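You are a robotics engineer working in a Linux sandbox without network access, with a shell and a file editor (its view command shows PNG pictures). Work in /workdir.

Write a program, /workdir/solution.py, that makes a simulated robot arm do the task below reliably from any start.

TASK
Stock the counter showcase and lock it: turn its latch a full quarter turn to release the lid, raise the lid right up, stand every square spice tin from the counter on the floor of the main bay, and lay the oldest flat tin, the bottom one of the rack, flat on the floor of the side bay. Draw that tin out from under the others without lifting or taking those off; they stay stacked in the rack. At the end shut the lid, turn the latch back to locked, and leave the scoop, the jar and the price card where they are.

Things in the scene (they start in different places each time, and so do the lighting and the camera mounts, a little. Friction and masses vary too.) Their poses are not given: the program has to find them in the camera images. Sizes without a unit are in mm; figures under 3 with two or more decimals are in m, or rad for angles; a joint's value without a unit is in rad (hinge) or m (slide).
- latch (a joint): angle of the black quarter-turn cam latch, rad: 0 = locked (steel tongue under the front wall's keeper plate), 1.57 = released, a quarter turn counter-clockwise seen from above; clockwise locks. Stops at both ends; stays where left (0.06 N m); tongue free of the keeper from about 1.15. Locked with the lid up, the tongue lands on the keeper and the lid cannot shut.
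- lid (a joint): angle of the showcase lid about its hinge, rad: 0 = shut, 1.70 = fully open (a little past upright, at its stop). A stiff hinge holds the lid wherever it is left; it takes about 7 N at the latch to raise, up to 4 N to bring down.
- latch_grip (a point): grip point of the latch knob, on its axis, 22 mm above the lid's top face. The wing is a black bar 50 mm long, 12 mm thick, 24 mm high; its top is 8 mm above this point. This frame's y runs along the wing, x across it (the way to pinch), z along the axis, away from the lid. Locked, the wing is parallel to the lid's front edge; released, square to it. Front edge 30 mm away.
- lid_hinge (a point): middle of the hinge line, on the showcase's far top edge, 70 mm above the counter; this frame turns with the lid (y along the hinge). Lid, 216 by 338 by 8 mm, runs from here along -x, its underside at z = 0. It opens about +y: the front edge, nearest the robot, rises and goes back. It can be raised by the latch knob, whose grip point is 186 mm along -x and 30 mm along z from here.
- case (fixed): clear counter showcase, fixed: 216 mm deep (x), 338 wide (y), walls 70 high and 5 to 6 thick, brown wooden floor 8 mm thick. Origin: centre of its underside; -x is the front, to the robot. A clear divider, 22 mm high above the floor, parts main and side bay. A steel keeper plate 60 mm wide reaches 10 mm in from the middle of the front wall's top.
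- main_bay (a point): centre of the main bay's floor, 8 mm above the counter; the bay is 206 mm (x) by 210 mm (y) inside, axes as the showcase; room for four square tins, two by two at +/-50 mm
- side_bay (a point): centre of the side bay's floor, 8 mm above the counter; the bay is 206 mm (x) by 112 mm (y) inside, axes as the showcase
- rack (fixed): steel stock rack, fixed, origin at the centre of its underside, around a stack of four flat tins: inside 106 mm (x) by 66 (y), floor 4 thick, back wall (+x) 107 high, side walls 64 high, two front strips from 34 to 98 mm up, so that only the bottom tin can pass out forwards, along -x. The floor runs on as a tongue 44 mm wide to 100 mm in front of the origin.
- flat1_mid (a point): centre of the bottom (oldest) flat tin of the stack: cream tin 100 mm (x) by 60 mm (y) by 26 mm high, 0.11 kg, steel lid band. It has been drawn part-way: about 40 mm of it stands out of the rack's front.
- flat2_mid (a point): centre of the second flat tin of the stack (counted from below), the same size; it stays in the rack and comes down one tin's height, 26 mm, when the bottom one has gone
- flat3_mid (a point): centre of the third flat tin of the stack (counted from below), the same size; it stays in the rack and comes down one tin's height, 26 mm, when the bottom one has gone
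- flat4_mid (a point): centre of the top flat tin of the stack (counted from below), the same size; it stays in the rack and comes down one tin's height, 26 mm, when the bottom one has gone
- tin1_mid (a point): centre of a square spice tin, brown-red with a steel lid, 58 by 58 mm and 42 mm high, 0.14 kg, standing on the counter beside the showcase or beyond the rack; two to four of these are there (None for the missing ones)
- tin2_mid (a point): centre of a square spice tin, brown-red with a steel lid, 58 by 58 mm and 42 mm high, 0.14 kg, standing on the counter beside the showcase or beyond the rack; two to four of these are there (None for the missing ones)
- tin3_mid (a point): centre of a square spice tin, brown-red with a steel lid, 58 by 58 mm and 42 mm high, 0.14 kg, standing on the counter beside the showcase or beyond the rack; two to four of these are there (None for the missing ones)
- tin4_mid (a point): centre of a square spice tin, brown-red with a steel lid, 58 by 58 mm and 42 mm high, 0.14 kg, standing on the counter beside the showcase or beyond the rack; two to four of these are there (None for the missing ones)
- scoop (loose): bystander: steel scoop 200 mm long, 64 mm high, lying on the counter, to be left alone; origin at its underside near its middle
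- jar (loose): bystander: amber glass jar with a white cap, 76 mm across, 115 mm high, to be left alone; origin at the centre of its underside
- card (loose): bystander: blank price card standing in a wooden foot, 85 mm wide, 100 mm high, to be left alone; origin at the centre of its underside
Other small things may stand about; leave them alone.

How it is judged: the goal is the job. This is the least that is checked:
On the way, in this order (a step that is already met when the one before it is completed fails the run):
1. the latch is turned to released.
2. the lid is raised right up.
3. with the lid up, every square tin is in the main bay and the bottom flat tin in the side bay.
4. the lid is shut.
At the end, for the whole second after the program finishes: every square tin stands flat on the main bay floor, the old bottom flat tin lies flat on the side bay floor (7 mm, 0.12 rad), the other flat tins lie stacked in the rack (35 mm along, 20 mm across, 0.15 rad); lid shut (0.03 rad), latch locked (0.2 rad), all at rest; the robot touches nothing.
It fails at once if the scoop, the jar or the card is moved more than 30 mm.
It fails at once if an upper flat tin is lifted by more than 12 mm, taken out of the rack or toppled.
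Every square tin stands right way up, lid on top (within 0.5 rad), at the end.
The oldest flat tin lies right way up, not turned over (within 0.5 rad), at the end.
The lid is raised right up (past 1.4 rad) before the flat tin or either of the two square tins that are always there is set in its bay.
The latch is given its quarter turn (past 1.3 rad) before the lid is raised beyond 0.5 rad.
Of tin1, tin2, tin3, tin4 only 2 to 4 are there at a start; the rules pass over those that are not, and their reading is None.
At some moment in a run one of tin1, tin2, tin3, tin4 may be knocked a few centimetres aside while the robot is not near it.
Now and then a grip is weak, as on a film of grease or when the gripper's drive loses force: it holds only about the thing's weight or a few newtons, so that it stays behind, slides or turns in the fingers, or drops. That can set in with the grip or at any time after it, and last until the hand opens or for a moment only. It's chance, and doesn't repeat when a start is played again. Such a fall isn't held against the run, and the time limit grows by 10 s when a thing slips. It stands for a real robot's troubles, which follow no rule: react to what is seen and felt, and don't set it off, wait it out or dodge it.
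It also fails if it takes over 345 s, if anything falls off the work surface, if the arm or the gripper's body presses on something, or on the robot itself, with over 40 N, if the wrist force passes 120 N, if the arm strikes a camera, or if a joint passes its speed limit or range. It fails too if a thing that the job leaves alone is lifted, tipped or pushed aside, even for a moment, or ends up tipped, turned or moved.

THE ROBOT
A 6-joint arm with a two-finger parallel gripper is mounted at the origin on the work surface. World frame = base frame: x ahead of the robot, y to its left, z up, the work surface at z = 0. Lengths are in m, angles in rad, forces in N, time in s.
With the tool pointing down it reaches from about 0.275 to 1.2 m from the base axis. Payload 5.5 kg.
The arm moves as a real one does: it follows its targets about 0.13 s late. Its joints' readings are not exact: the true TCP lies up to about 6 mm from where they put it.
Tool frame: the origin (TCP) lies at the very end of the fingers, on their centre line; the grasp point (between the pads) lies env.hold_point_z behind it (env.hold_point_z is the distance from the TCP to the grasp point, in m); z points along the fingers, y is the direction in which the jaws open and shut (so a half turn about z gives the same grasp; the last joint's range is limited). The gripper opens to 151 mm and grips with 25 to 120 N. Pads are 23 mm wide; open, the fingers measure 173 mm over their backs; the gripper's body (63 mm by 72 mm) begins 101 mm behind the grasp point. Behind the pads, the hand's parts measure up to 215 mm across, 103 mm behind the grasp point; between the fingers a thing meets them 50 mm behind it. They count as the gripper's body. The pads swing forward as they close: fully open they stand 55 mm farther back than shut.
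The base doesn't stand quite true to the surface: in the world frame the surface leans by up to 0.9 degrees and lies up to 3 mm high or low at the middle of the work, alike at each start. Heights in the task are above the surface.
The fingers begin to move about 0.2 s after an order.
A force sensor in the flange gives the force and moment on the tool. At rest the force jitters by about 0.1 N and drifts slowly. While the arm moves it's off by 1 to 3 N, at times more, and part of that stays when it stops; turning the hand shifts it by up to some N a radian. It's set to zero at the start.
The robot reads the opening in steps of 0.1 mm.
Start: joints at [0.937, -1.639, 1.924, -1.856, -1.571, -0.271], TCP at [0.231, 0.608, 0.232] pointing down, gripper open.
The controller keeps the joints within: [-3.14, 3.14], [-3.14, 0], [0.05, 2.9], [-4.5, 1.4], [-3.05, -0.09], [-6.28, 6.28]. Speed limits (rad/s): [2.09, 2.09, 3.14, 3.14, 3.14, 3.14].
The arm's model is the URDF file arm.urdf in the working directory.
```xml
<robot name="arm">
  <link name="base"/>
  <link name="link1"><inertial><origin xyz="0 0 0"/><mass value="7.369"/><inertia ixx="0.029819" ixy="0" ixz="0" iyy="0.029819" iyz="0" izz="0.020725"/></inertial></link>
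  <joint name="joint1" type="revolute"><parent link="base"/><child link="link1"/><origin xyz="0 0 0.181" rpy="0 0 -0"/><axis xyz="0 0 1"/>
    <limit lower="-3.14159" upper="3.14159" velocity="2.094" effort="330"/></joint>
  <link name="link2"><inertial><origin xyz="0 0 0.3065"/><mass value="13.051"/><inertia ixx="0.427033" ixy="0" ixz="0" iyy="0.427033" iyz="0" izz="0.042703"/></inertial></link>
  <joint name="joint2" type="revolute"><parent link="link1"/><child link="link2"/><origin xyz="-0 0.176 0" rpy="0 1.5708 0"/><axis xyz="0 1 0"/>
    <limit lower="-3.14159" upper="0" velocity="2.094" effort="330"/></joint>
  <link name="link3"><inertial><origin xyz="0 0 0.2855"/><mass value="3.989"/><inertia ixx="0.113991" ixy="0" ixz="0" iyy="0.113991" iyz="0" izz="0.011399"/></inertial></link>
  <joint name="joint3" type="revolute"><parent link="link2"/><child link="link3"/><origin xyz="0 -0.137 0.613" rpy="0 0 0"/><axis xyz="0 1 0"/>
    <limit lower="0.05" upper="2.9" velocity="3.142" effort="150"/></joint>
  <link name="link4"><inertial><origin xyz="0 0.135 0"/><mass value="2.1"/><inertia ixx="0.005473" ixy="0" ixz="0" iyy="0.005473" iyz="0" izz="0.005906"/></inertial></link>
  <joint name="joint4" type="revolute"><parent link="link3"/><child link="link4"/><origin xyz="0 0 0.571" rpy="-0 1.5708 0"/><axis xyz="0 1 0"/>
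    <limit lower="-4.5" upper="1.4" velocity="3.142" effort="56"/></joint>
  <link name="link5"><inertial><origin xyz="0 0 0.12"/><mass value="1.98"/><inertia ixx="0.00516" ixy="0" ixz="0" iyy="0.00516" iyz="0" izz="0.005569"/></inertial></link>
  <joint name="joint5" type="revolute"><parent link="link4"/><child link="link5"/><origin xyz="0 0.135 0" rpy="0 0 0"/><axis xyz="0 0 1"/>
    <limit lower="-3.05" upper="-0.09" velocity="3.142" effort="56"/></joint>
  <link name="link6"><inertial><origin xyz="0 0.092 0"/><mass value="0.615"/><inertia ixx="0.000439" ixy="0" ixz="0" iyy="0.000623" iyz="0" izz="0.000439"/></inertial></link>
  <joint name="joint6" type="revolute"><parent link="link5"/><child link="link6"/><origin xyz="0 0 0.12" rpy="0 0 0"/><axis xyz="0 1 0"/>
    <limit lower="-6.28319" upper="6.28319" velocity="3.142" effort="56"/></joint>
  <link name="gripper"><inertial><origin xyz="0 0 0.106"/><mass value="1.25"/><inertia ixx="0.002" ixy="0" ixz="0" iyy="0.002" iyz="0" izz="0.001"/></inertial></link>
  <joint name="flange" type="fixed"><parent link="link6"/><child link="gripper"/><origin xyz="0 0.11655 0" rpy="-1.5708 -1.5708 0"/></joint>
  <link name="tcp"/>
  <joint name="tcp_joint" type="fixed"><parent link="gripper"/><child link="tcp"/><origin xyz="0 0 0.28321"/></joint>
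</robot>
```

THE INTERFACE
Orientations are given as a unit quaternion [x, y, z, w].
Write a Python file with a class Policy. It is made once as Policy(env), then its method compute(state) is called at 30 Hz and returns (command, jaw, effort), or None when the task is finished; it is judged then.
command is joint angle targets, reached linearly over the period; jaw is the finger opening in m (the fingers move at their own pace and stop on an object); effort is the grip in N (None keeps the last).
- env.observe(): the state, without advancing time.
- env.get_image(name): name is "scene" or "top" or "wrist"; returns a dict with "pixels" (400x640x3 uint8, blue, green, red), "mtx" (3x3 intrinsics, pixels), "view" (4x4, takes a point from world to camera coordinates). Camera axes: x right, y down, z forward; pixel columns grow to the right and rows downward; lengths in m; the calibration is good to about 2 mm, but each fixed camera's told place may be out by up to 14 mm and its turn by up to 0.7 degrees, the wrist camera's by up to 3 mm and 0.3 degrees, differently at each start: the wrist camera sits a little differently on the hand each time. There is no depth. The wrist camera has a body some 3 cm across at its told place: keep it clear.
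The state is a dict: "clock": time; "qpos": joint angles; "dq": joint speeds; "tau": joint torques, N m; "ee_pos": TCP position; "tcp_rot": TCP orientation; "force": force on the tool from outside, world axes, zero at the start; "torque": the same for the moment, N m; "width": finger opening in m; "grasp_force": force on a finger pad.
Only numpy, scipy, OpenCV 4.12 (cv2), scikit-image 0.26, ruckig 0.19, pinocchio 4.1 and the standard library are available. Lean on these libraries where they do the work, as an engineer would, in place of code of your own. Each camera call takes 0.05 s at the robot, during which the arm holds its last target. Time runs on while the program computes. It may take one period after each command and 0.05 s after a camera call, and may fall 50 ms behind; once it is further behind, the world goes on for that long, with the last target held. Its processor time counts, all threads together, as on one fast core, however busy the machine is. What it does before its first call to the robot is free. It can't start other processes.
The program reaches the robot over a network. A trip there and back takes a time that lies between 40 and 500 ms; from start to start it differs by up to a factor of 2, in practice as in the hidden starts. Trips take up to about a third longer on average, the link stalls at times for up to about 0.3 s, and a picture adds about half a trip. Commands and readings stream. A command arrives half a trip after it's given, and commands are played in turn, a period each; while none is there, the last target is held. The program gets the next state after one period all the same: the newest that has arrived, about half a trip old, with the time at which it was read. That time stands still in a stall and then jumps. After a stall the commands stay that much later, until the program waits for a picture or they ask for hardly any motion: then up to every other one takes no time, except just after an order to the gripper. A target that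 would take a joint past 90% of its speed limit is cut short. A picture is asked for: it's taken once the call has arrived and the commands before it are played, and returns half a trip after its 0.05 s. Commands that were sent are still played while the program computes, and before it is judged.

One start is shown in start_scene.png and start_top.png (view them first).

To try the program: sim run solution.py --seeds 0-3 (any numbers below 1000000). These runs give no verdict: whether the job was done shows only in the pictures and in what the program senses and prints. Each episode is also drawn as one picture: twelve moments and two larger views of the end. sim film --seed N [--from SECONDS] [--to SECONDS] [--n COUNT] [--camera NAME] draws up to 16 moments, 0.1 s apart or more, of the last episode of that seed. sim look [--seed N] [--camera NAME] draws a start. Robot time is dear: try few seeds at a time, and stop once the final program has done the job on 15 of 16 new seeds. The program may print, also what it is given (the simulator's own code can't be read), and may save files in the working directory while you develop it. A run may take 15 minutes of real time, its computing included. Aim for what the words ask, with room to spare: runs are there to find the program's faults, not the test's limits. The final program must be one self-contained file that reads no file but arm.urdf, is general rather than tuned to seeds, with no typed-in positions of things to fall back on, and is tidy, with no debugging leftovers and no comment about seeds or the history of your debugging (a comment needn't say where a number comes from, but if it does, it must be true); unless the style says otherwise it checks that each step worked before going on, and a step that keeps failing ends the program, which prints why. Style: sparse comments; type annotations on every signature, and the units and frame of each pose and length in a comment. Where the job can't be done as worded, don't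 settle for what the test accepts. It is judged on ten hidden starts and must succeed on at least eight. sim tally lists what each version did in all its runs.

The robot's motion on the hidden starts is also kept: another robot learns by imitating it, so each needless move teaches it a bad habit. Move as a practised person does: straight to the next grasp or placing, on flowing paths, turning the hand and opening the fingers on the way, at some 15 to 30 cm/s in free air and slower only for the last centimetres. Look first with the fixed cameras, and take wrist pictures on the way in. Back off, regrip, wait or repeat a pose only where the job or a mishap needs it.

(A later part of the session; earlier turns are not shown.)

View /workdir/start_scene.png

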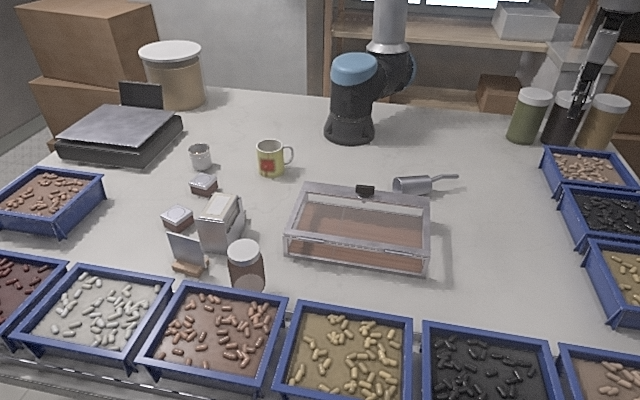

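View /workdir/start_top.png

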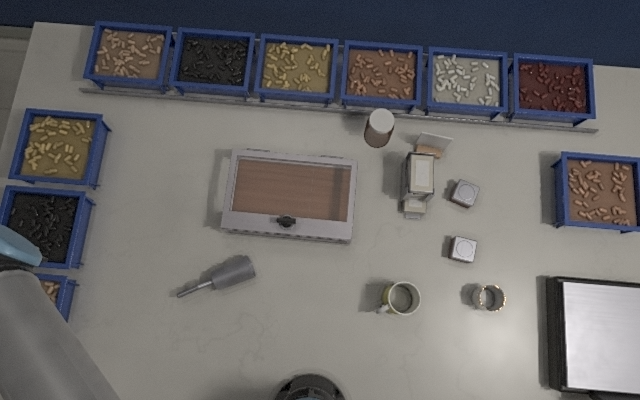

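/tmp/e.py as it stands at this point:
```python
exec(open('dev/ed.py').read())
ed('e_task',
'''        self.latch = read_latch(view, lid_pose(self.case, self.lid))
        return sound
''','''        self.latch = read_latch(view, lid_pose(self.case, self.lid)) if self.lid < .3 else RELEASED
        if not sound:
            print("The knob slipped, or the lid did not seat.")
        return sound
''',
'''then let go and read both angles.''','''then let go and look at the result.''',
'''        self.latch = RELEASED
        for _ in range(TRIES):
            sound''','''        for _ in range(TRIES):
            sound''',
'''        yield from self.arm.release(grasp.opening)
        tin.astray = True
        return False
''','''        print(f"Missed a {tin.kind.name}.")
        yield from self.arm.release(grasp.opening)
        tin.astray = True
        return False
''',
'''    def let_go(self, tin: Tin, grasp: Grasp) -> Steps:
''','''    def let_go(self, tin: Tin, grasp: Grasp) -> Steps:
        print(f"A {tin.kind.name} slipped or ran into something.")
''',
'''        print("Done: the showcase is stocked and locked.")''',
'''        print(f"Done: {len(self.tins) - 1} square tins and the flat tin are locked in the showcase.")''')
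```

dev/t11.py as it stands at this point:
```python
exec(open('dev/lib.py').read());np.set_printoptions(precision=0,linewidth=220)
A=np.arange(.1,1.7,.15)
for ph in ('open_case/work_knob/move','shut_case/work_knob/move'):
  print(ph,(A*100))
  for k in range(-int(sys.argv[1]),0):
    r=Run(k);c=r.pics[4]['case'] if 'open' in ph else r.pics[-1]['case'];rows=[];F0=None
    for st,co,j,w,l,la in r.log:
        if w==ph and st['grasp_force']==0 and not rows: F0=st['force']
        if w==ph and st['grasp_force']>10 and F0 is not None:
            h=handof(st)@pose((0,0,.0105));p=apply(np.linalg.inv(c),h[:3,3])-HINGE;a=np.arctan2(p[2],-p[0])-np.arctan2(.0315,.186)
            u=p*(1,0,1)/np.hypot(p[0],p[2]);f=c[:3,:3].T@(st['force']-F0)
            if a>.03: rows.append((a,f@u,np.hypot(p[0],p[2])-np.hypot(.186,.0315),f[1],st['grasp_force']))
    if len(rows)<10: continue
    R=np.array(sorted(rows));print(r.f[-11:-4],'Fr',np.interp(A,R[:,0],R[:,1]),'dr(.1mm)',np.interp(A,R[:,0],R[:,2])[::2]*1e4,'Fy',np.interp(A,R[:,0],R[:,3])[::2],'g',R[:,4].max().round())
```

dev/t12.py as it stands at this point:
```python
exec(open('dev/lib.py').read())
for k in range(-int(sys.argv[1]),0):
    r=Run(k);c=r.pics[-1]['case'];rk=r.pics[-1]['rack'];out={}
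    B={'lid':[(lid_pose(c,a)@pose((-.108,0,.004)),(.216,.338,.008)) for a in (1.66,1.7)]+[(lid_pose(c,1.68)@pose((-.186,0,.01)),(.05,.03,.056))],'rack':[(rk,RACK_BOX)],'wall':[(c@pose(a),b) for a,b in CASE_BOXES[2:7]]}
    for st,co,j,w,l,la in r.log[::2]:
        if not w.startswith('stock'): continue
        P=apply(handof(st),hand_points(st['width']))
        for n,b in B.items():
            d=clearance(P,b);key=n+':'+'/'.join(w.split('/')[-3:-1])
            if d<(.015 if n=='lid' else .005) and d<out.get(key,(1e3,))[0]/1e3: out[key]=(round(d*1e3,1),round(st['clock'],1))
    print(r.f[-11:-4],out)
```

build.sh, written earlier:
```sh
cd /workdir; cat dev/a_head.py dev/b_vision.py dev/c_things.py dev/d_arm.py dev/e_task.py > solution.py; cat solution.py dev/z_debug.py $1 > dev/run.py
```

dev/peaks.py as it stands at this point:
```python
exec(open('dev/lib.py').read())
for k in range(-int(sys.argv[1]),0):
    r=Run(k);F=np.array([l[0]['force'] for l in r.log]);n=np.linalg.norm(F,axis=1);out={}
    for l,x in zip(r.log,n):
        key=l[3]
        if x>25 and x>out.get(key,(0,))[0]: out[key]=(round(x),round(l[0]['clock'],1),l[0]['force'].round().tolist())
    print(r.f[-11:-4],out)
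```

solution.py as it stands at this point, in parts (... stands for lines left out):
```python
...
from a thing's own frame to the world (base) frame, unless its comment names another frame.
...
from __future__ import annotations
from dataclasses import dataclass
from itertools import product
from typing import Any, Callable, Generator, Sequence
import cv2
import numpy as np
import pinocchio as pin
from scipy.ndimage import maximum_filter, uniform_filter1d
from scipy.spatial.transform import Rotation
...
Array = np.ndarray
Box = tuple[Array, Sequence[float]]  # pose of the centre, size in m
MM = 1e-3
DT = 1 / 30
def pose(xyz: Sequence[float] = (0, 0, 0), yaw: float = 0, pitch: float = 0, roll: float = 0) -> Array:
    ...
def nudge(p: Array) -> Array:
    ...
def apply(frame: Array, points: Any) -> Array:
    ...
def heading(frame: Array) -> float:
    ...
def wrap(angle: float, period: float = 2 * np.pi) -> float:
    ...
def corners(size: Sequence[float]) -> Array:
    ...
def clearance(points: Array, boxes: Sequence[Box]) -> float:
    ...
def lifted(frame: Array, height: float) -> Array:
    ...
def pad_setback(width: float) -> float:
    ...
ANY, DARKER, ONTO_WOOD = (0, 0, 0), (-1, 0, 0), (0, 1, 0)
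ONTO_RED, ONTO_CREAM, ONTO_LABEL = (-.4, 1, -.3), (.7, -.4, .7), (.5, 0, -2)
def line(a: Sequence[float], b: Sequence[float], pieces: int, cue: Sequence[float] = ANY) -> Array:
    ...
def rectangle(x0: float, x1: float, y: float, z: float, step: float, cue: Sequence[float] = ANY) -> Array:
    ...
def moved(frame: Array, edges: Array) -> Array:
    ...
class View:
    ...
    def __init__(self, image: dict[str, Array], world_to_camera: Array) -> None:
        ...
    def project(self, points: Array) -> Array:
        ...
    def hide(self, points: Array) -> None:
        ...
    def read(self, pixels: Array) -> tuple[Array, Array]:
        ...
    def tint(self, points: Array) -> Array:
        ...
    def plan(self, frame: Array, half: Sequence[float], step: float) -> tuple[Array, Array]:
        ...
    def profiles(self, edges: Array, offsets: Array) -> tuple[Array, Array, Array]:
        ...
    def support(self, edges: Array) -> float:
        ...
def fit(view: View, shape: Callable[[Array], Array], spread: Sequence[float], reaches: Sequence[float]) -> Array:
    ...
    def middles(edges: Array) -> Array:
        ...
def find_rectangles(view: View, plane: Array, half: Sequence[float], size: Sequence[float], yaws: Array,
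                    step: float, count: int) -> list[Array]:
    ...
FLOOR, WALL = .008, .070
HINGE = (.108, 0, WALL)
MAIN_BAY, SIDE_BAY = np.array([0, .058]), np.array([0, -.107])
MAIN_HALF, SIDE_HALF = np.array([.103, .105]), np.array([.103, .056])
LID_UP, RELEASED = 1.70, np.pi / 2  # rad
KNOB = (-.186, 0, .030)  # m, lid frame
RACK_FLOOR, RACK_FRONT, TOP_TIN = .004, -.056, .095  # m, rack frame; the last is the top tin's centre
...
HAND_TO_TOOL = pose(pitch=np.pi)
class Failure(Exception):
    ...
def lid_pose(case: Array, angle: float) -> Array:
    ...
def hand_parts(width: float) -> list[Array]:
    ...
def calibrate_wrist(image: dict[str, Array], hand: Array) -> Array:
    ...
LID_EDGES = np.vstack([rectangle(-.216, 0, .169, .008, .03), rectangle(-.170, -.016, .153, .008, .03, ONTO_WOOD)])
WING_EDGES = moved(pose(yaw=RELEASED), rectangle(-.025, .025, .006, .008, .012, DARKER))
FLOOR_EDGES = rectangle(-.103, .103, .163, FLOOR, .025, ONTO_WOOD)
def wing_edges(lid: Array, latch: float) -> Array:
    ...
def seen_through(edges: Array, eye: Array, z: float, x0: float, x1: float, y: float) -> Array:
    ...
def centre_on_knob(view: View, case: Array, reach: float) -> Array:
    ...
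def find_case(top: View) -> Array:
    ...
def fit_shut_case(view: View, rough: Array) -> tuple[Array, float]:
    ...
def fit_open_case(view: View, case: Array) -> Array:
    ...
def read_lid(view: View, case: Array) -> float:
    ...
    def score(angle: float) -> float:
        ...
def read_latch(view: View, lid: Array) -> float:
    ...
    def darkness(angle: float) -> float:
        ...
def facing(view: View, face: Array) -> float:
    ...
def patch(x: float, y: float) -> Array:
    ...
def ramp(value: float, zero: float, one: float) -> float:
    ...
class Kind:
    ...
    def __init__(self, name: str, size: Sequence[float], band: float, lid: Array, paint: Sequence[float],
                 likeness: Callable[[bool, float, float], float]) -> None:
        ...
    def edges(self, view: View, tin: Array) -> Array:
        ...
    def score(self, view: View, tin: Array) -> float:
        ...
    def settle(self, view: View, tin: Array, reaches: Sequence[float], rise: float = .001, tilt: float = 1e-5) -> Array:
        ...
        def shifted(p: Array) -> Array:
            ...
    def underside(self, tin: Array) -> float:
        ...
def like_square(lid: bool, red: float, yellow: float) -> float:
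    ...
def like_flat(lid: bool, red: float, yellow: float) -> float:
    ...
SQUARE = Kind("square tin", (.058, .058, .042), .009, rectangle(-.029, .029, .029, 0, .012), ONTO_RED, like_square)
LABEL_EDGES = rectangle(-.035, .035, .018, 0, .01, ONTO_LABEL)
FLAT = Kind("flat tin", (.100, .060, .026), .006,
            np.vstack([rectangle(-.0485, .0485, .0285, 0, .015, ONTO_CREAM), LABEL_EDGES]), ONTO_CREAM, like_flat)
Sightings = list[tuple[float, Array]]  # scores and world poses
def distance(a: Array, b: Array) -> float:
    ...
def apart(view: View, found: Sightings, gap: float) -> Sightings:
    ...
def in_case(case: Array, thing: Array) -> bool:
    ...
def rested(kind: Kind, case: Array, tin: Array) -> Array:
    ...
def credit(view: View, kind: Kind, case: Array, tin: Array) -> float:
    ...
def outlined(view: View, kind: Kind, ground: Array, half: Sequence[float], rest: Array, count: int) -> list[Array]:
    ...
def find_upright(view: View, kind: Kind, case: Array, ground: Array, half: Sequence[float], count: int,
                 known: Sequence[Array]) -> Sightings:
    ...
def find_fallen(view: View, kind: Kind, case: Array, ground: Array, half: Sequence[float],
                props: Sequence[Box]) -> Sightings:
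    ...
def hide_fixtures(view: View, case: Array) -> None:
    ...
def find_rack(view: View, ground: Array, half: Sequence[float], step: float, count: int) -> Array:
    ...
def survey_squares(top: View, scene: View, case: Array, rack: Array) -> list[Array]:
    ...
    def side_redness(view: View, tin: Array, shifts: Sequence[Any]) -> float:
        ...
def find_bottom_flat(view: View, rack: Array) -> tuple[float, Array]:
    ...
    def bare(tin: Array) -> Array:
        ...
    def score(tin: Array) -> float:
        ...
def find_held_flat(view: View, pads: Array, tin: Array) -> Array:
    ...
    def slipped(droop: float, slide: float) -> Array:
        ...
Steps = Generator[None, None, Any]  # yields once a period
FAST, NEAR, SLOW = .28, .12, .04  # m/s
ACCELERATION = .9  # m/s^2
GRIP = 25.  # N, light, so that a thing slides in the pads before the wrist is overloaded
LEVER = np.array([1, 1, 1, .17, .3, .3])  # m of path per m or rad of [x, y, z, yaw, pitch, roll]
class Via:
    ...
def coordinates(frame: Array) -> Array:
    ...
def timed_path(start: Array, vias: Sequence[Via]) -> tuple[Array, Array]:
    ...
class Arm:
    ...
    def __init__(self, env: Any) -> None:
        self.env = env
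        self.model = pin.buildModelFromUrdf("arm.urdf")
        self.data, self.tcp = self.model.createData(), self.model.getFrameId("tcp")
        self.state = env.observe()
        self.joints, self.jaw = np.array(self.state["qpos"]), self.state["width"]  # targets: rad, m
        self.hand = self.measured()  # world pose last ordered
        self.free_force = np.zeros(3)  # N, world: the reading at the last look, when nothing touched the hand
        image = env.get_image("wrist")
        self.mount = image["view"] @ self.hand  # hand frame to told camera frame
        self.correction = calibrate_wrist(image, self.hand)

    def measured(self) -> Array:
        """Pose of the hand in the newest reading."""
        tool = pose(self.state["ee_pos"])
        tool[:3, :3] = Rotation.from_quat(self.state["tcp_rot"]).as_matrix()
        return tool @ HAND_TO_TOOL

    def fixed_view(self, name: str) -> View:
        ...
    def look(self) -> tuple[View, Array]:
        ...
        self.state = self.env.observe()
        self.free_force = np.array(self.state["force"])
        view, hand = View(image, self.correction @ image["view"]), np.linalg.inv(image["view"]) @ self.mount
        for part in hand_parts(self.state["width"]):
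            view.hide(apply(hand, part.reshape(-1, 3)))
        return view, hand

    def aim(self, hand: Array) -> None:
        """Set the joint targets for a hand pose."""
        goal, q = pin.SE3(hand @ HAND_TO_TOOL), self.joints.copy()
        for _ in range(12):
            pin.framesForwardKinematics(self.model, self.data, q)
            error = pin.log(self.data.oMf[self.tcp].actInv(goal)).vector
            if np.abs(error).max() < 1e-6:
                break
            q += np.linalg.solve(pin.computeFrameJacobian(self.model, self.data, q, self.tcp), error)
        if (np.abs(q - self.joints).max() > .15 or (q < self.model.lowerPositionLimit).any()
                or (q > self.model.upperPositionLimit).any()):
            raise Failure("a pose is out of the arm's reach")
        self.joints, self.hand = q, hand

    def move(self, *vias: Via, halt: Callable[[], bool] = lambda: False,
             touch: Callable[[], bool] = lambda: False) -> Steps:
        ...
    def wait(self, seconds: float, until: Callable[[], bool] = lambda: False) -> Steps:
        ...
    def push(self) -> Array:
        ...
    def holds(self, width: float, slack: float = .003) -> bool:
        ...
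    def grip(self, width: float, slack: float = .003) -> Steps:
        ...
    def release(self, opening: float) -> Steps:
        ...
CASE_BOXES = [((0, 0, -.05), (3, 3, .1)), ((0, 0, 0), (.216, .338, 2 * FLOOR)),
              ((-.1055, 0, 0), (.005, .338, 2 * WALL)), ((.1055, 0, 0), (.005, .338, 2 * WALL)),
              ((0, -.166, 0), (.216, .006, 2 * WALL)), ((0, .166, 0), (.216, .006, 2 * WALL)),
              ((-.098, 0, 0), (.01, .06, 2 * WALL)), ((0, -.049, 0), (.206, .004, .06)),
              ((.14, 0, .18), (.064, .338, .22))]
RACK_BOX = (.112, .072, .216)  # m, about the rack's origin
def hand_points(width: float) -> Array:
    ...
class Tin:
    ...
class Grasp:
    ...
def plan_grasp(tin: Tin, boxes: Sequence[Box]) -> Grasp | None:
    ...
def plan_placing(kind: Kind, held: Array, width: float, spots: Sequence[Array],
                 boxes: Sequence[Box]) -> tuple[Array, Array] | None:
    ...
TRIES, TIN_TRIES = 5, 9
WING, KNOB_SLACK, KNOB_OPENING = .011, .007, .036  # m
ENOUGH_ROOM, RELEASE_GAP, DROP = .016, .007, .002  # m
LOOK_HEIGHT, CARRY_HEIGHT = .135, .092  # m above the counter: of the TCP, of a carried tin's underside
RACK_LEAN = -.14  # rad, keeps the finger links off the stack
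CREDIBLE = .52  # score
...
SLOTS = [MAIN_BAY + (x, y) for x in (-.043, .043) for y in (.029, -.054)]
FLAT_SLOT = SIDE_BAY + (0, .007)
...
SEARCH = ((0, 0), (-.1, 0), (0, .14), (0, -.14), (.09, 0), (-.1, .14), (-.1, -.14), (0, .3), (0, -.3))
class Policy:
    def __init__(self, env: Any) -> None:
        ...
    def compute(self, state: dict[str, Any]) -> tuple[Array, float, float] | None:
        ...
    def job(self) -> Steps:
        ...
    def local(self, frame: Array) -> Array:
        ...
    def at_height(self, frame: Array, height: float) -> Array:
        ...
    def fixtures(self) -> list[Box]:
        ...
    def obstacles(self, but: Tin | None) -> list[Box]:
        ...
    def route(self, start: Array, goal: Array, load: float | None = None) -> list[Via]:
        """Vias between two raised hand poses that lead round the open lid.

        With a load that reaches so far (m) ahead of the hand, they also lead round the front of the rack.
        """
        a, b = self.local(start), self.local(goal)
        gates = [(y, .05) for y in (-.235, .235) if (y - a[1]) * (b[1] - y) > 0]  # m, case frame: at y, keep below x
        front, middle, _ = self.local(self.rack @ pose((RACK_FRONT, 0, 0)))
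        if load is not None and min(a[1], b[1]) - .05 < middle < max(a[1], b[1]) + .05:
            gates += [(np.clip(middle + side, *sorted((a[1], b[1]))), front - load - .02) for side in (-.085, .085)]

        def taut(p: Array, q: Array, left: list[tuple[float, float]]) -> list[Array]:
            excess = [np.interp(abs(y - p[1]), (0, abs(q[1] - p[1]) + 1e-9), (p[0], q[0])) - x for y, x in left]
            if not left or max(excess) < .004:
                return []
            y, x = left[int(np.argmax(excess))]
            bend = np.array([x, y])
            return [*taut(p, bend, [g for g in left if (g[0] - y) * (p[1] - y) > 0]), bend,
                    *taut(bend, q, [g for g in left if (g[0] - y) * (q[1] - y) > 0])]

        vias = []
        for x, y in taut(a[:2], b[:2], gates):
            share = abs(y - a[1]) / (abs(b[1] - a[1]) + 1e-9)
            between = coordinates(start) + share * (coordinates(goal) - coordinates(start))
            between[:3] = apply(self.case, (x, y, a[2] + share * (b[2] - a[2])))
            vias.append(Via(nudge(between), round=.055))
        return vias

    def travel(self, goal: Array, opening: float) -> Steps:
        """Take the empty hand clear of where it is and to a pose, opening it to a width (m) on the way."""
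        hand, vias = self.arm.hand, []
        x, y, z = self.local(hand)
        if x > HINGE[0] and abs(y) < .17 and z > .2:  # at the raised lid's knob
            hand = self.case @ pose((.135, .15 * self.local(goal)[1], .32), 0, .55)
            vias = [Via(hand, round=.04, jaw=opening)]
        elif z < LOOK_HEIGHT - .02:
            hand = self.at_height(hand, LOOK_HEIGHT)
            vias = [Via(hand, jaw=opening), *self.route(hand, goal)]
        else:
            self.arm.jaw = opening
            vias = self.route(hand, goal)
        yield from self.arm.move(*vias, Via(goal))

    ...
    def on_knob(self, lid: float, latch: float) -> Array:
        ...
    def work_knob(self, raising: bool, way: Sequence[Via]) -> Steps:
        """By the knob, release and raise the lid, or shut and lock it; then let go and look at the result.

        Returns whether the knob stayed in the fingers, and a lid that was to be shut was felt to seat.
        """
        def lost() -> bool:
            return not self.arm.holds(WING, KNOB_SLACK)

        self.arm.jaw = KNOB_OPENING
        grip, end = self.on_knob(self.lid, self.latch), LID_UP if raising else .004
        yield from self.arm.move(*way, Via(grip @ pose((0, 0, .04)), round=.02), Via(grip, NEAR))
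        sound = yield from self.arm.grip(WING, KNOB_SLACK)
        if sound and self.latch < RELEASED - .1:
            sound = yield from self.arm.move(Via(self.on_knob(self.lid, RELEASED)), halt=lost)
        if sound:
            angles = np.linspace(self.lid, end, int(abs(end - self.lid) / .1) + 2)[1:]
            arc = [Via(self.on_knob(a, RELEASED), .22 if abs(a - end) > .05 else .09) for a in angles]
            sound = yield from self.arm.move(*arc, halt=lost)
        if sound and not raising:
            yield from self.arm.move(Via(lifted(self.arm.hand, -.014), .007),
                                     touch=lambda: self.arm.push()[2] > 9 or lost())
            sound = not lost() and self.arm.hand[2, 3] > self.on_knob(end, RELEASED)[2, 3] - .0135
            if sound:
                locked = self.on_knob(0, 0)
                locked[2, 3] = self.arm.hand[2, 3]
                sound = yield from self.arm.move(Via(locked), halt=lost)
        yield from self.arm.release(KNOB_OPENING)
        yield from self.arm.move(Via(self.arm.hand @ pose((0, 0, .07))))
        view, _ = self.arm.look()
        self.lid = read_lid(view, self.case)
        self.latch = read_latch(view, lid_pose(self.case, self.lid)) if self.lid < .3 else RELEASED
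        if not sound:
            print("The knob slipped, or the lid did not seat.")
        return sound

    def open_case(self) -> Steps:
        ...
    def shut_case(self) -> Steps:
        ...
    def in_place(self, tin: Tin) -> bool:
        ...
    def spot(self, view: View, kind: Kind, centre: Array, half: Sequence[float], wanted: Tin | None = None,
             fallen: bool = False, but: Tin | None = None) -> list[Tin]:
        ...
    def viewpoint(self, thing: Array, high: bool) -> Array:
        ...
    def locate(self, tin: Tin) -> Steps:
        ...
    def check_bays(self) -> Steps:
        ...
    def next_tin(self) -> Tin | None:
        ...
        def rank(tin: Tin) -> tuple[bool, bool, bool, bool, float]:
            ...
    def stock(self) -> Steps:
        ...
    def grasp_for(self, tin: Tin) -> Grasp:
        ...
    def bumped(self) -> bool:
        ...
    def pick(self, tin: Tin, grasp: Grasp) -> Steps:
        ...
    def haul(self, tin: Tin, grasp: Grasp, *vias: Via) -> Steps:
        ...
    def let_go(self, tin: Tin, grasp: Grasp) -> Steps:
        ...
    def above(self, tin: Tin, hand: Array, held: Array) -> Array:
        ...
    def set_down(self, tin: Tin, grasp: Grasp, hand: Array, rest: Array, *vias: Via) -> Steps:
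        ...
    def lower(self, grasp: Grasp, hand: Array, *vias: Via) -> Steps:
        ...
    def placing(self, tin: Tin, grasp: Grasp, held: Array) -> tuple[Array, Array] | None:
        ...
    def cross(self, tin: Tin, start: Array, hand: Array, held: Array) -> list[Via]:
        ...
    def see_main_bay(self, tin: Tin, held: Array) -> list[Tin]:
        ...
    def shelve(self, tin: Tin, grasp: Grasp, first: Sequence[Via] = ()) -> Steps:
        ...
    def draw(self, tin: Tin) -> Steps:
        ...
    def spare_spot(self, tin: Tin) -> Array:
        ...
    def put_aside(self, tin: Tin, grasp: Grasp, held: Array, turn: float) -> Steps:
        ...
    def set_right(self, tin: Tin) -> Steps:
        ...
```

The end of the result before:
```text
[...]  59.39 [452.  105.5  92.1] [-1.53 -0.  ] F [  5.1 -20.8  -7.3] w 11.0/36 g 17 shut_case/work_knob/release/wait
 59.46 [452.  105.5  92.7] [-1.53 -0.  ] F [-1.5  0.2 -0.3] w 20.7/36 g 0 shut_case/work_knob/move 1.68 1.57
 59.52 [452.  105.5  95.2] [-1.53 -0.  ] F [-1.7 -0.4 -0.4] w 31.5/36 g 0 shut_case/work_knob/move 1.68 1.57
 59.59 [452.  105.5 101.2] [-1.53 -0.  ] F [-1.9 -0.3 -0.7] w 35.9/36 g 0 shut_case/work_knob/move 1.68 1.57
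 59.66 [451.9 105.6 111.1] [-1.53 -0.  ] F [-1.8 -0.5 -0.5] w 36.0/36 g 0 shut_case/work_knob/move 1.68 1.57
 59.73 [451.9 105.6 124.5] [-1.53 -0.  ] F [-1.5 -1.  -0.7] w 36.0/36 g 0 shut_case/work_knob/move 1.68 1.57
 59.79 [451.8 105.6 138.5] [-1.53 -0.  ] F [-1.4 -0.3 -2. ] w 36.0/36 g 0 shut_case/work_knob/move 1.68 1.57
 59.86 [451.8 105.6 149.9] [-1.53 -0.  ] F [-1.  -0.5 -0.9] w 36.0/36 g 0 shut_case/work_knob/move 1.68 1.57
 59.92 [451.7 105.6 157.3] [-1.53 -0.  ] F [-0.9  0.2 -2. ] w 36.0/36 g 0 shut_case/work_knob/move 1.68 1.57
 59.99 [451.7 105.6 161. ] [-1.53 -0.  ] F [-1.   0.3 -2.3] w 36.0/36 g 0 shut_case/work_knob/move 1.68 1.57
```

```bash
cd /workdir; cat > dev/t13.py <<'E'
exec(open('dev/lib.py').read())
class A:
    def move(s,*v,**k):
        s.path,s.passed=timed_path(s.hand,v);s.v=v;yield
P=Policy.__new__(Policy);P.case=c=pose((.53,.11,0));P.rack=c@pose((.05,-.33,0));P.arm=A()
B=[(lid_pose(c,a)@pose((-.108,0,.004)),(.216,.338,.008)) for a in (1.64,1.7)]+[(lid_pose(c,1.68)@pose((-.186,0,.01)),(.05,.03,.056))]
W={w:hand_points(w) for w in (.036,.065,.084)}
starts={'knob':P.on_knob(1.7,RELEASED)@pose((0,0,.07)),**{f'slot{k}':c@pose((*s,.025)) for k,s in enumerate(SLOTS)}}
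for n,st in starts.items():
    res=[]
    for x,y,yaw in product((-.1,0,.06,.1,.13),(.24,.265,.29,.33,-.47),(-.75,0,.75)):
        P.arm.hand=st;list(P.travel(P.viewpoint(c@pose((x,y,.02),yaw),False),.084));p=P.arm.path
        d=[clearance(apply(nudge(q),W[.036] if n=='knob' and P.arm.passed[i]==0 else W[.084]),B) for i,q in list(enumerate(p))[4::2]]
        res.append((round(min(d)*1e3),x,y,yaw,int(np.argmin(d)*2+4),len(p)))
    print(n,sorted(res)[:6],'median',np.median([r[0] for r in res]), 'len',np.mean([r[-1] for r in res]).round())
E
python3 dev/t13.py
```

```text
knob [(-4, 0.06, 0.265, -0.75, 30, 64), (-4, 0.06, 0.265, 0.75, 38, 64), (-4, 0.06, 0.29, -0.75, 30, 66), (-4, 0.06, 0.29, 0.75, 40, 66), (-4, 0.06, 0.33, 0.75, 32, 68), (-4, 0.1, -0.47, 0.75, 30, 78)] median -2.0 len 68.0
slot0 [(14, 0.13, 0.265, 0.75, 44, 55), (16, 0.1, 0.265, 0.75, 38, 53), (16, 0.13, 0.265, 0, 42, 51), (17, 0.13, 0.29, 0.75, 38, 56), (23, 0.13, 0.33, 0.75, 38, 59), (25, 0.1, 0.29, 0.75, 38, 55)] median 77.0 len 58.0
slot1 [(8, 0.13, 0.265, 0.75, 46, 62), (11, 0.13, 0.29, 0.75, 46, 63), (13, 0.1, 0.265, 0.75, 46, 60), (15, 0.1, 0.29, 0.75, 46, 62), (15, 0.13, 0.33, 0.75, 46, 67), (16, 0.13, 0.265, 0, 50, 59)] median 77.0 len 63.0
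slot2 [(4, 0.13, 0.265, 0.75, 36, 52), (8, 0.1, 0.265, 0.75, 36, 50), (8, 0.13, 0.29, 0.75, 36, 53), (11, 0.1, 0.29, 0.75, 36, 52), (14, 0.13, 0.33, 0.75, 36, 57), (16, 0.13, 0.265, 0, 38, 47)] median 40.0 len 58.0
slot3 [(4, 0.13, 0.265, 0.75, 44, 59), (6, 0.13, 0.29, 0.75, 44, 61), (7, 0.1, 0.265, 0.75, 44, 58), (9, 0.1, 0.29, 0.75, 44, 60), (10, 0.13, 0.33, 0.75, 44, 65), (13, 0.1, 0.33, 0.75, 44, 64)] median 34.0 len 63.0
```

```bash
cd /workdir; cat > /tmp/e.py <<'E'
exec(open('dev/ed.py').read())
ed('e_task',
'''(y, .05) for y in (-.235, .235)''','''(y, .04) for y in (-.255, .255)''',
'''            hand = self.case @ pose((.135, .15 * self.local(goal)[1], .32), 0, .55)
            vias = [Via(hand, round=.04, jaw=opening)]''',
'''            hand = self.case @ pose((.1, .2 * self.local(goal)[1], .33), 0, .45)
            vias = [Via(hand, round=.06, jaw=opening), *self.route(hand, goal)]''',
'''        sound = yield from self.arm.grip(WING, KNOB_SLACK)
''','''        sound = yield from self.arm.grip(WING, KNOB_SLACK)
        self.arm.comply(True)
''',
'''        yield from self.arm.release(KNOB_OPENING)
''','''        self.arm.comply(False)
        yield from self.arm.release(KNOB_OPENING)
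''')
ed('d_arm',
'''        image = env.get_image("wrist")
        self.mount''','''        self.give, self.compliant = np.zeros(3), False  # m, world: how far the hand has given way to a force
        image = env.get_image("wrist")
        self.mount''',
'''        self.hand = self.measured()  # world pose last ordered
''','',
'''        image = env.get_image("wrist")
        self.mount''','''        self.hand = self.measured()  # world pose last ordered
        image = env.get_image("wrist")
        self.mount''',
'''        """Pose of the hand in the newest reading."""
        tool = pose(self.state["ee_pos"])''','''        """World pose of the hand in the newest reading, less its give."""
        tool = pose(self.state["ee_pos"] - self.give)''',
'''    def aim(self, hand: Array) -> None:
        """Set the joint targets for a hand pose."""
        goal, q = pin.SE3(hand @ HAND_TO_TOOL), self.joints.copy()
''','''    def comply(self, on: bool) -> None:
        """Start or stop giving way to contact forces."""
        self.hand, self.give, self.compliant = pose(self.give) @ self.hand, np.zeros(3), on

    def aim(self, hand: Array) -> None:
        """Set the joint targets for a world pose of the hand."""
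        if self.compliant:
            excess = self.push() * (1 - FIRM / max(np.linalg.norm(self.push()), FIRM))
            self.give = np.clip(self.give + MOBILITY * excess * DT, -.005, .005)
        goal, q = pin.SE3(pose(self.give) @ hand @ HAND_TO_TOOL), self.joints.copy()
''',
'''LEVER = ''','''FIRM, MOBILITY = 10., 6e-5  # a compliant hand gives way to what exceeds FIRM (N) at MOBILITY (m/s per N)
LEVER = ''')
E
python3 /tmp/e.py; sh dev/build.sh; python3 dev/t13.py
```

```text
knob [(-2, 0.1, 0.265, 0.75, 42, 68), (-2, 0.13, 0.265, 0.75, 42, 70), (0, 0.06, 0.265, 0.75, 42, 65), (1, 0.06, 0.29, 0.75, 42, 67), (2, 0.1, 0.29, 0.75, 42, 67), (2, 0.13, 0.29, 0.75, 42, 69)] median 28.0 len 70.0
slot0 [(21, 0.13, 0.265, 0, 44, 52), (23, 0.13, 0.265, 0.75, 46, 56), (29, 0.1, 0.265, 0.75, 52, 53), (32, 0.13, 0.29, 0.75, 40, 57), (33, 0.1, 0.265, 0, 48, 50), (33, 0.1, 0.29, 0.75, 38, 55)] median 81.0 len 58.0
slot1 [(21, 0.13, 0.265, 0, 52, 60), (22, 0.13, 0.265, 0.75, 52, 63), (26, 0.13, 0.29, 0.75, 46, 64), (27, 0.1, 0.265, 0.75, 46, 61), (28, 0.1, 0.29, 0.75, 46, 62), (29, 0.13, 0.33, 0.75, 46, 67)] median 77.0 len 63.0
slot2 [(17, 0.13, 0.265, 0.75, 36, 55), (19, 0.1, 0.265, 0.75, 36, 52), (20, 0.13, 0.29, 0.75, 36, 54), (21, 0.1, 0.29, 0.75, 36, 53), (21, 0.13, 0.265, 0, 42, 50), (24, 0.13, 0.33, 0.75, 36, 57)] median 40.0 len 59.0
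slot3 [(15, 0.13, 0.265, 0.75, 44, 62), (17, 0.1, 0.265, 0.75, 44, 60), (17, 0.13, 0.29, 0.75, 44, 62), (18, 0.1, 0.29, 0.75, 44, 60), (21, 0.13, 0.265, 0, 52, 59), (21, 0.13, 0.33, 0.75, 44, 65)] median 34.0 len 63.0
```

```bash
cd /workdir; cp dev/e_task.py /tmp/e_task.bak; sed -i 's/^for n,st in starts.items():/for n,st in list(starts.items())[:int(sys.argv[1])]:/' dev/t13.py; for v in ".06, .25 * self.local(goal)[1], .32), 0, .3" ".05, .4 * self.local(goal)[1], .31), 0, .25" ".07, .45 * self.local(goal)[1], .32), 0, .25" ".04, .35 * self.local(goal)[1], .32), 0, .3" ".06, .55 * self.local(goal)[1], .32), 0, .3"; do python3 - "$v" <<'E'
import sys
s=open('/tmp/e_task.bak').read().replace(".1, .2 * self.local(goal)[1], .33), 0, .45",sys.argv[1]);open('/workdir/dev/e_task.py','w').write(s)
E
echo $v; python3 dev/t13.py 1; done
```

```text
.06, .25 a.png arm.urdf b.png data dev m.png m2.png m3.png pics solution.py start_scene.png start_top.png self.local(goal)[1], .32), 0, .3
knob [(14, 0.13, 0.265, 0.75, 52, 73), (15, 0.1, 0.265, 0.75, 52, 70), (17, 0.1, 0.29, 0.75, 50, 70), (17, 0.13, 0.29, 0.75, 50, 72), (20, -0.1, -0.47, -0.75, 18, 87), (20, -0.1, -0.47, 0, 18, 85)] median 20.0 len 72.0
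.05, .4 a.png arm.urdf b.png data dev m.png m2.png m3.png pics solution.py start_scene.png start_top.png self.local(goal)[1], .31), 0, .25
knob [(15, -0.1, -0.47, -0.75, 20, 87), (15, -0.1, -0.47, 0, 20, 85), (15, -0.1, -0.47, 0.75, 20, 87), (15, -0.1, 0.24, -0.75, 18, 70), (15, -0.1, 0.24, 0, 18, 70), (15, -0.1, 0.24, 0.75, 18, 70)] median 15.0 len 72.0
.07, .45 a.png arm.urdf b.png data dev m.png m2.png m3.png pics solution.py start_scene.png start_top.png self.local(goal)[1], .32), 0, .25
knob [(14, 0.1, 0.265, 0.75, 48, 69), (14, 0.13, 0.265, 0.75, 50, 71), (18, 0.06, 0.265, 0.75, 46, 67), (18, 0.06, 0.29, 0.75, 48, 69), (18, 0.1, 0.29, 0.75, 48, 69), (18, 0.13, 0.29, 0.75, 48, 70)] median 21.0 len 72.0
.04, .35 a.png arm.urdf b.png data dev m.png m2.png m3.png pics solution.py start_scene.png start_top.png self.local(goal)[1], .32), 0, .3
knob [(18, -0.1, -0.47, -0.75, 18, 87), (18, -0.1, -0.47, 0, 18, 85), (18, -0.1, -0.47, 0.75, 18, 87), (18, -0.1, 0.24, -0.75, 16, 70), (18, -0.1, 0.24, 0, 16, 70), (18, -0.1, 0.24, 0.75, 16, 70)] median 18.0 len 73.0
.06, .55 a.png arm.urdf b.png data dev m.png m2.png m3.png pics solution.py start_scene.png start_top.png self.local(goal)[1], .32), 0, .3
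knob [(17, 0.1, 0.265, 0.75, 48, 69), (17, 0.13, 0.265, 0.75, 48, 71), (20, -0.1, -0.47, -0.75, 22, 88), (20, -0.1, -0.47, 0, 22, 85), (20, -0.1, -0.47, 0.75, 22, 88), (20, -0.1, 0.24, -0.75, 18, 70)] median 20.0 len 72.0
```

```bash
cd /workdir; python3 - <<'E'
s=open('/tmp/e_task.bak').read().replace(".1, .2 * self.local(goal)[1], .33), 0, .45",".05, .5 * self.local(goal)[1], .325), 0, .3");open('/workdir/dev/e_task.py','w').write(s)
E
sh dev/build.sh; python3 dev/t13.py 1; python3 -c "
exec(open('dev/lib.py').read())
for k in range(-4,0):
    r=Run(k);c=r.pics[-1]['case'];B=[(lid_pose(c,a)@pose((-.108,0,.004)),(.216,.338,.008)) for a in (1.64,1.7)];D=[]
    for st,co,j,w,l,la in r.log:
        if w.startswith('shut') and 'grip' in w: break
        if w.startswith('shut'): D.append(round(1e3*clearance(apply(handof(st),hand_points(st['width'])),B)))
    print(D[::3])
"; sim run dev/run.py --seeds 200,202 | grep -v drawn; python3 dev/peaks.py 2; python3 dev/t11.py 2;  python3 dev/t12.py 2
```

```text
knob [(19, 0.1, 0.265, 0.75, 50, 70), (19, 0.13, 0.265, 0.75, 50, 72), (21, -0.1, -0.47, -0.75, 20, 87), (21, -0.1, -0.47, 0, 20, 85), (21, -0.1, -0.47, 0.75, 20, 87), (21, -0.1, 0.24, -0.75, 16, 70)] median 21.0 len 73.0
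[66, 61, 61, 60, 58, 54, 49, 50, 51, 49, 45, 39, 28, 19, 12, 14, 16, 18, 15]
[63, 61, 61, 60, 58, 54, 49, 50, 51, 49, 45, 39, 28, 19, 12, 13, 15, 18, 14]
[67, 61, 61, 60, 58, 54, 49, 50, 51, 49, 46, 39, 28, 19, 12, 13, 15, 17, 14]
[68, 61, 61, 60, 59, 56, 50, 49, 51, 50, 47, 41, 32, 21, 12, 13, 14, 18, 16]
seed 200: ran (44.88 s, 0.63 s of it while the program computed)
  peaks (forces smoothed over 0.04 s; joint_speed as a share of its limit): {'wrist_N': 52.33, 'joint_speed': 0.52}
  printed:
    Done: 2 square tins and the flat tin are locked in the showcase.
    data/r_1799223783.491.pkl case [ 5.421e-01  1.164e-01  2.000e-03 -6.060e-02 -2.000e-04  2.300e-03] [('s', [-44.0, 4.0, 29.0], 1), ('s', [-44.0, 86.0, 29.0], 1), ('f', [-0.0, -99.0, 22.0], 1)] lid 0.021 latch 0.00
    pics 3:open_case 9:work_knob 12:locate 15:bay 20:locate 24:bay 28:draw 31:shelve 35:check_bays 43:work_knob
    events []
seed 202: ran (61.88 s, 0.91 s of it while the program computed)
  peaks (forces smoothed over 0.04 s; joint_speed as a share of its limit): {'wrist_N': 46.79, 'joint_speed': 0.52}
  printed:
    Done: 4 square tins and the flat tin are locked in the showcase.
    data/r_1799223805.922.pkl case [ 0.5302  0.1088  0.0019  0.0419 -0.0044 -0.0021] [('s', [46.0, 100.0, 30.0], 1), ('s', [-42.0, 87.0, 29.0], 1), ('s', [40.0, 27.0, 29.0], 1), ('s', [-42.0, 5.0, 30.0], 1), ('f', [1.0, -98.0, 22.0], 1)] lid 0.028 latch 0.00
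    pics 3:open_case 10:work_knob 12:locate 16:bay 19:locate 23:bay 27:locate 32:bay 37:locate 41:bay 45:draw 48:shelve 52:check_bays 60:work_knob
    events []
2 run
783.491 {'shut_case/work_knob/move': (55, 40.8, [-25.0, -6.0, 49.0])}
805.922 {'open_case/work_knob/grip/wait': (33, 4.9, [-24.0, 1.0, 22.0]), 'open_case/work_knob/move': (35, 6.1, [-28.0, -12.0, 17.0]), 'stock/shelve/set_down/release/wait': (37, 42.4, [-9.0, -3.0, 36.0]), 'shut_case/work_knob/move': (51, 57.7, [-23.0, -11.0, 44.0])}
open_case/work_knob/move [ 10.  25.  40.  55.  70.  85. 100. 115. 130. 145. 160.]
783.491 Fr [ 4. 10. 11.  9.  6.  3.  1. -0. -2. -1. -0.] dr(.1mm) [ 8.  1. -3. -5. -6. -8.] Fy [-2. -4. -7. -7. -9. -7.] g 28.0
805.922 Fr [13. 15. 13.  6.  1. -2. -2. -5. -5. -3. -1.] dr(.1mm) [30. 19. 14.  9.  4. -2.] Fy [-18. -17. -17. -18. -17. -15.] g 28.0
shut_case/work_knob/move [ 10.  25.  40.  55.  70.  85. 100. 115. 130. 145. 160.]
783.491 Fr [-1.  6.  7.  7.  7.  3.  3. -1.  2.  5. 12.] dr(.1mm) [-7. -9. -7. -5. -0.  1.] Fy [-11. -12. -15. -15. -16. -15.] g 40.0
805.922 Fr [ 3.  9. 10. 10.  4. -2. -2. -4. -4. -2.  9.] dr(.1mm) [-12. -13.  -8.  -7.  -4.   2.] Fy [-11. -15. -18. -22. -23. -24.] g 39.0
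783.491 {}
805.922 {}
```

```bash
cd /workdir; python3 - <<'E'
exec(open('dev/ed.py').read())
ed('e_task','-.014), .007),','-.014), .0045),')
E
sh dev/build.sh; awk 'length>120{print FILENAME": "FNR": "length}' solution.py; sim run solution.py --seeds 300-303
```

```text
seed 300: ran (45.08 s, 0.62 s of it while the program computed)
  peaks (forces smoothed over 0.04 s; joint_speed as a share of its limit): {'wrist_N': 29.15, 'joint_speed': 0.52}
  printed:
    Done: 2 square tins and the flat tin are locked in the showcase.
seed 301: stopped at 5.91 s: the force at the wrist passed 120 N (5.91 s, 0.28 s of it while the program computed)
  peaks (forces smoothed over 0.04 s; joint_speed as a share of its limit): {'wrist_N': 120.09, 'joint_speed': 0.52}
seed 302: ran (67.18 s, 1.38 s of it while the program computed)
  peaks (forces smoothed over 0.04 s; joint_speed as a share of its limit): {'wrist_N': 30.54, 'joint_speed': 0.52}
  printed:
    A square tin slipped or ran into something.
    Done: 4 square tins and the flat tin are locked in the showcase.
seed 303: ran (61.81 s, 0.71 s of it while the program computed)
  peaks (forces smoothed over 0.04 s; joint_speed as a share of its limit): {'wrist_N': 26.69, 'joint_speed': 0.52}
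  printed:
    Done: 4 square tins and the flat tin are locked in the showcase.
seed 300 drawn, picture: /workdir/pics/film_77_300.png
seed 301 drawn, picture: /workdir/pics/film_77_301.png
seed 302 drawn, picture: /workdir/pics/film_77_302.png
seed 303 drawn, picture: /workdir/pics/film_77_303.png
4 run
```

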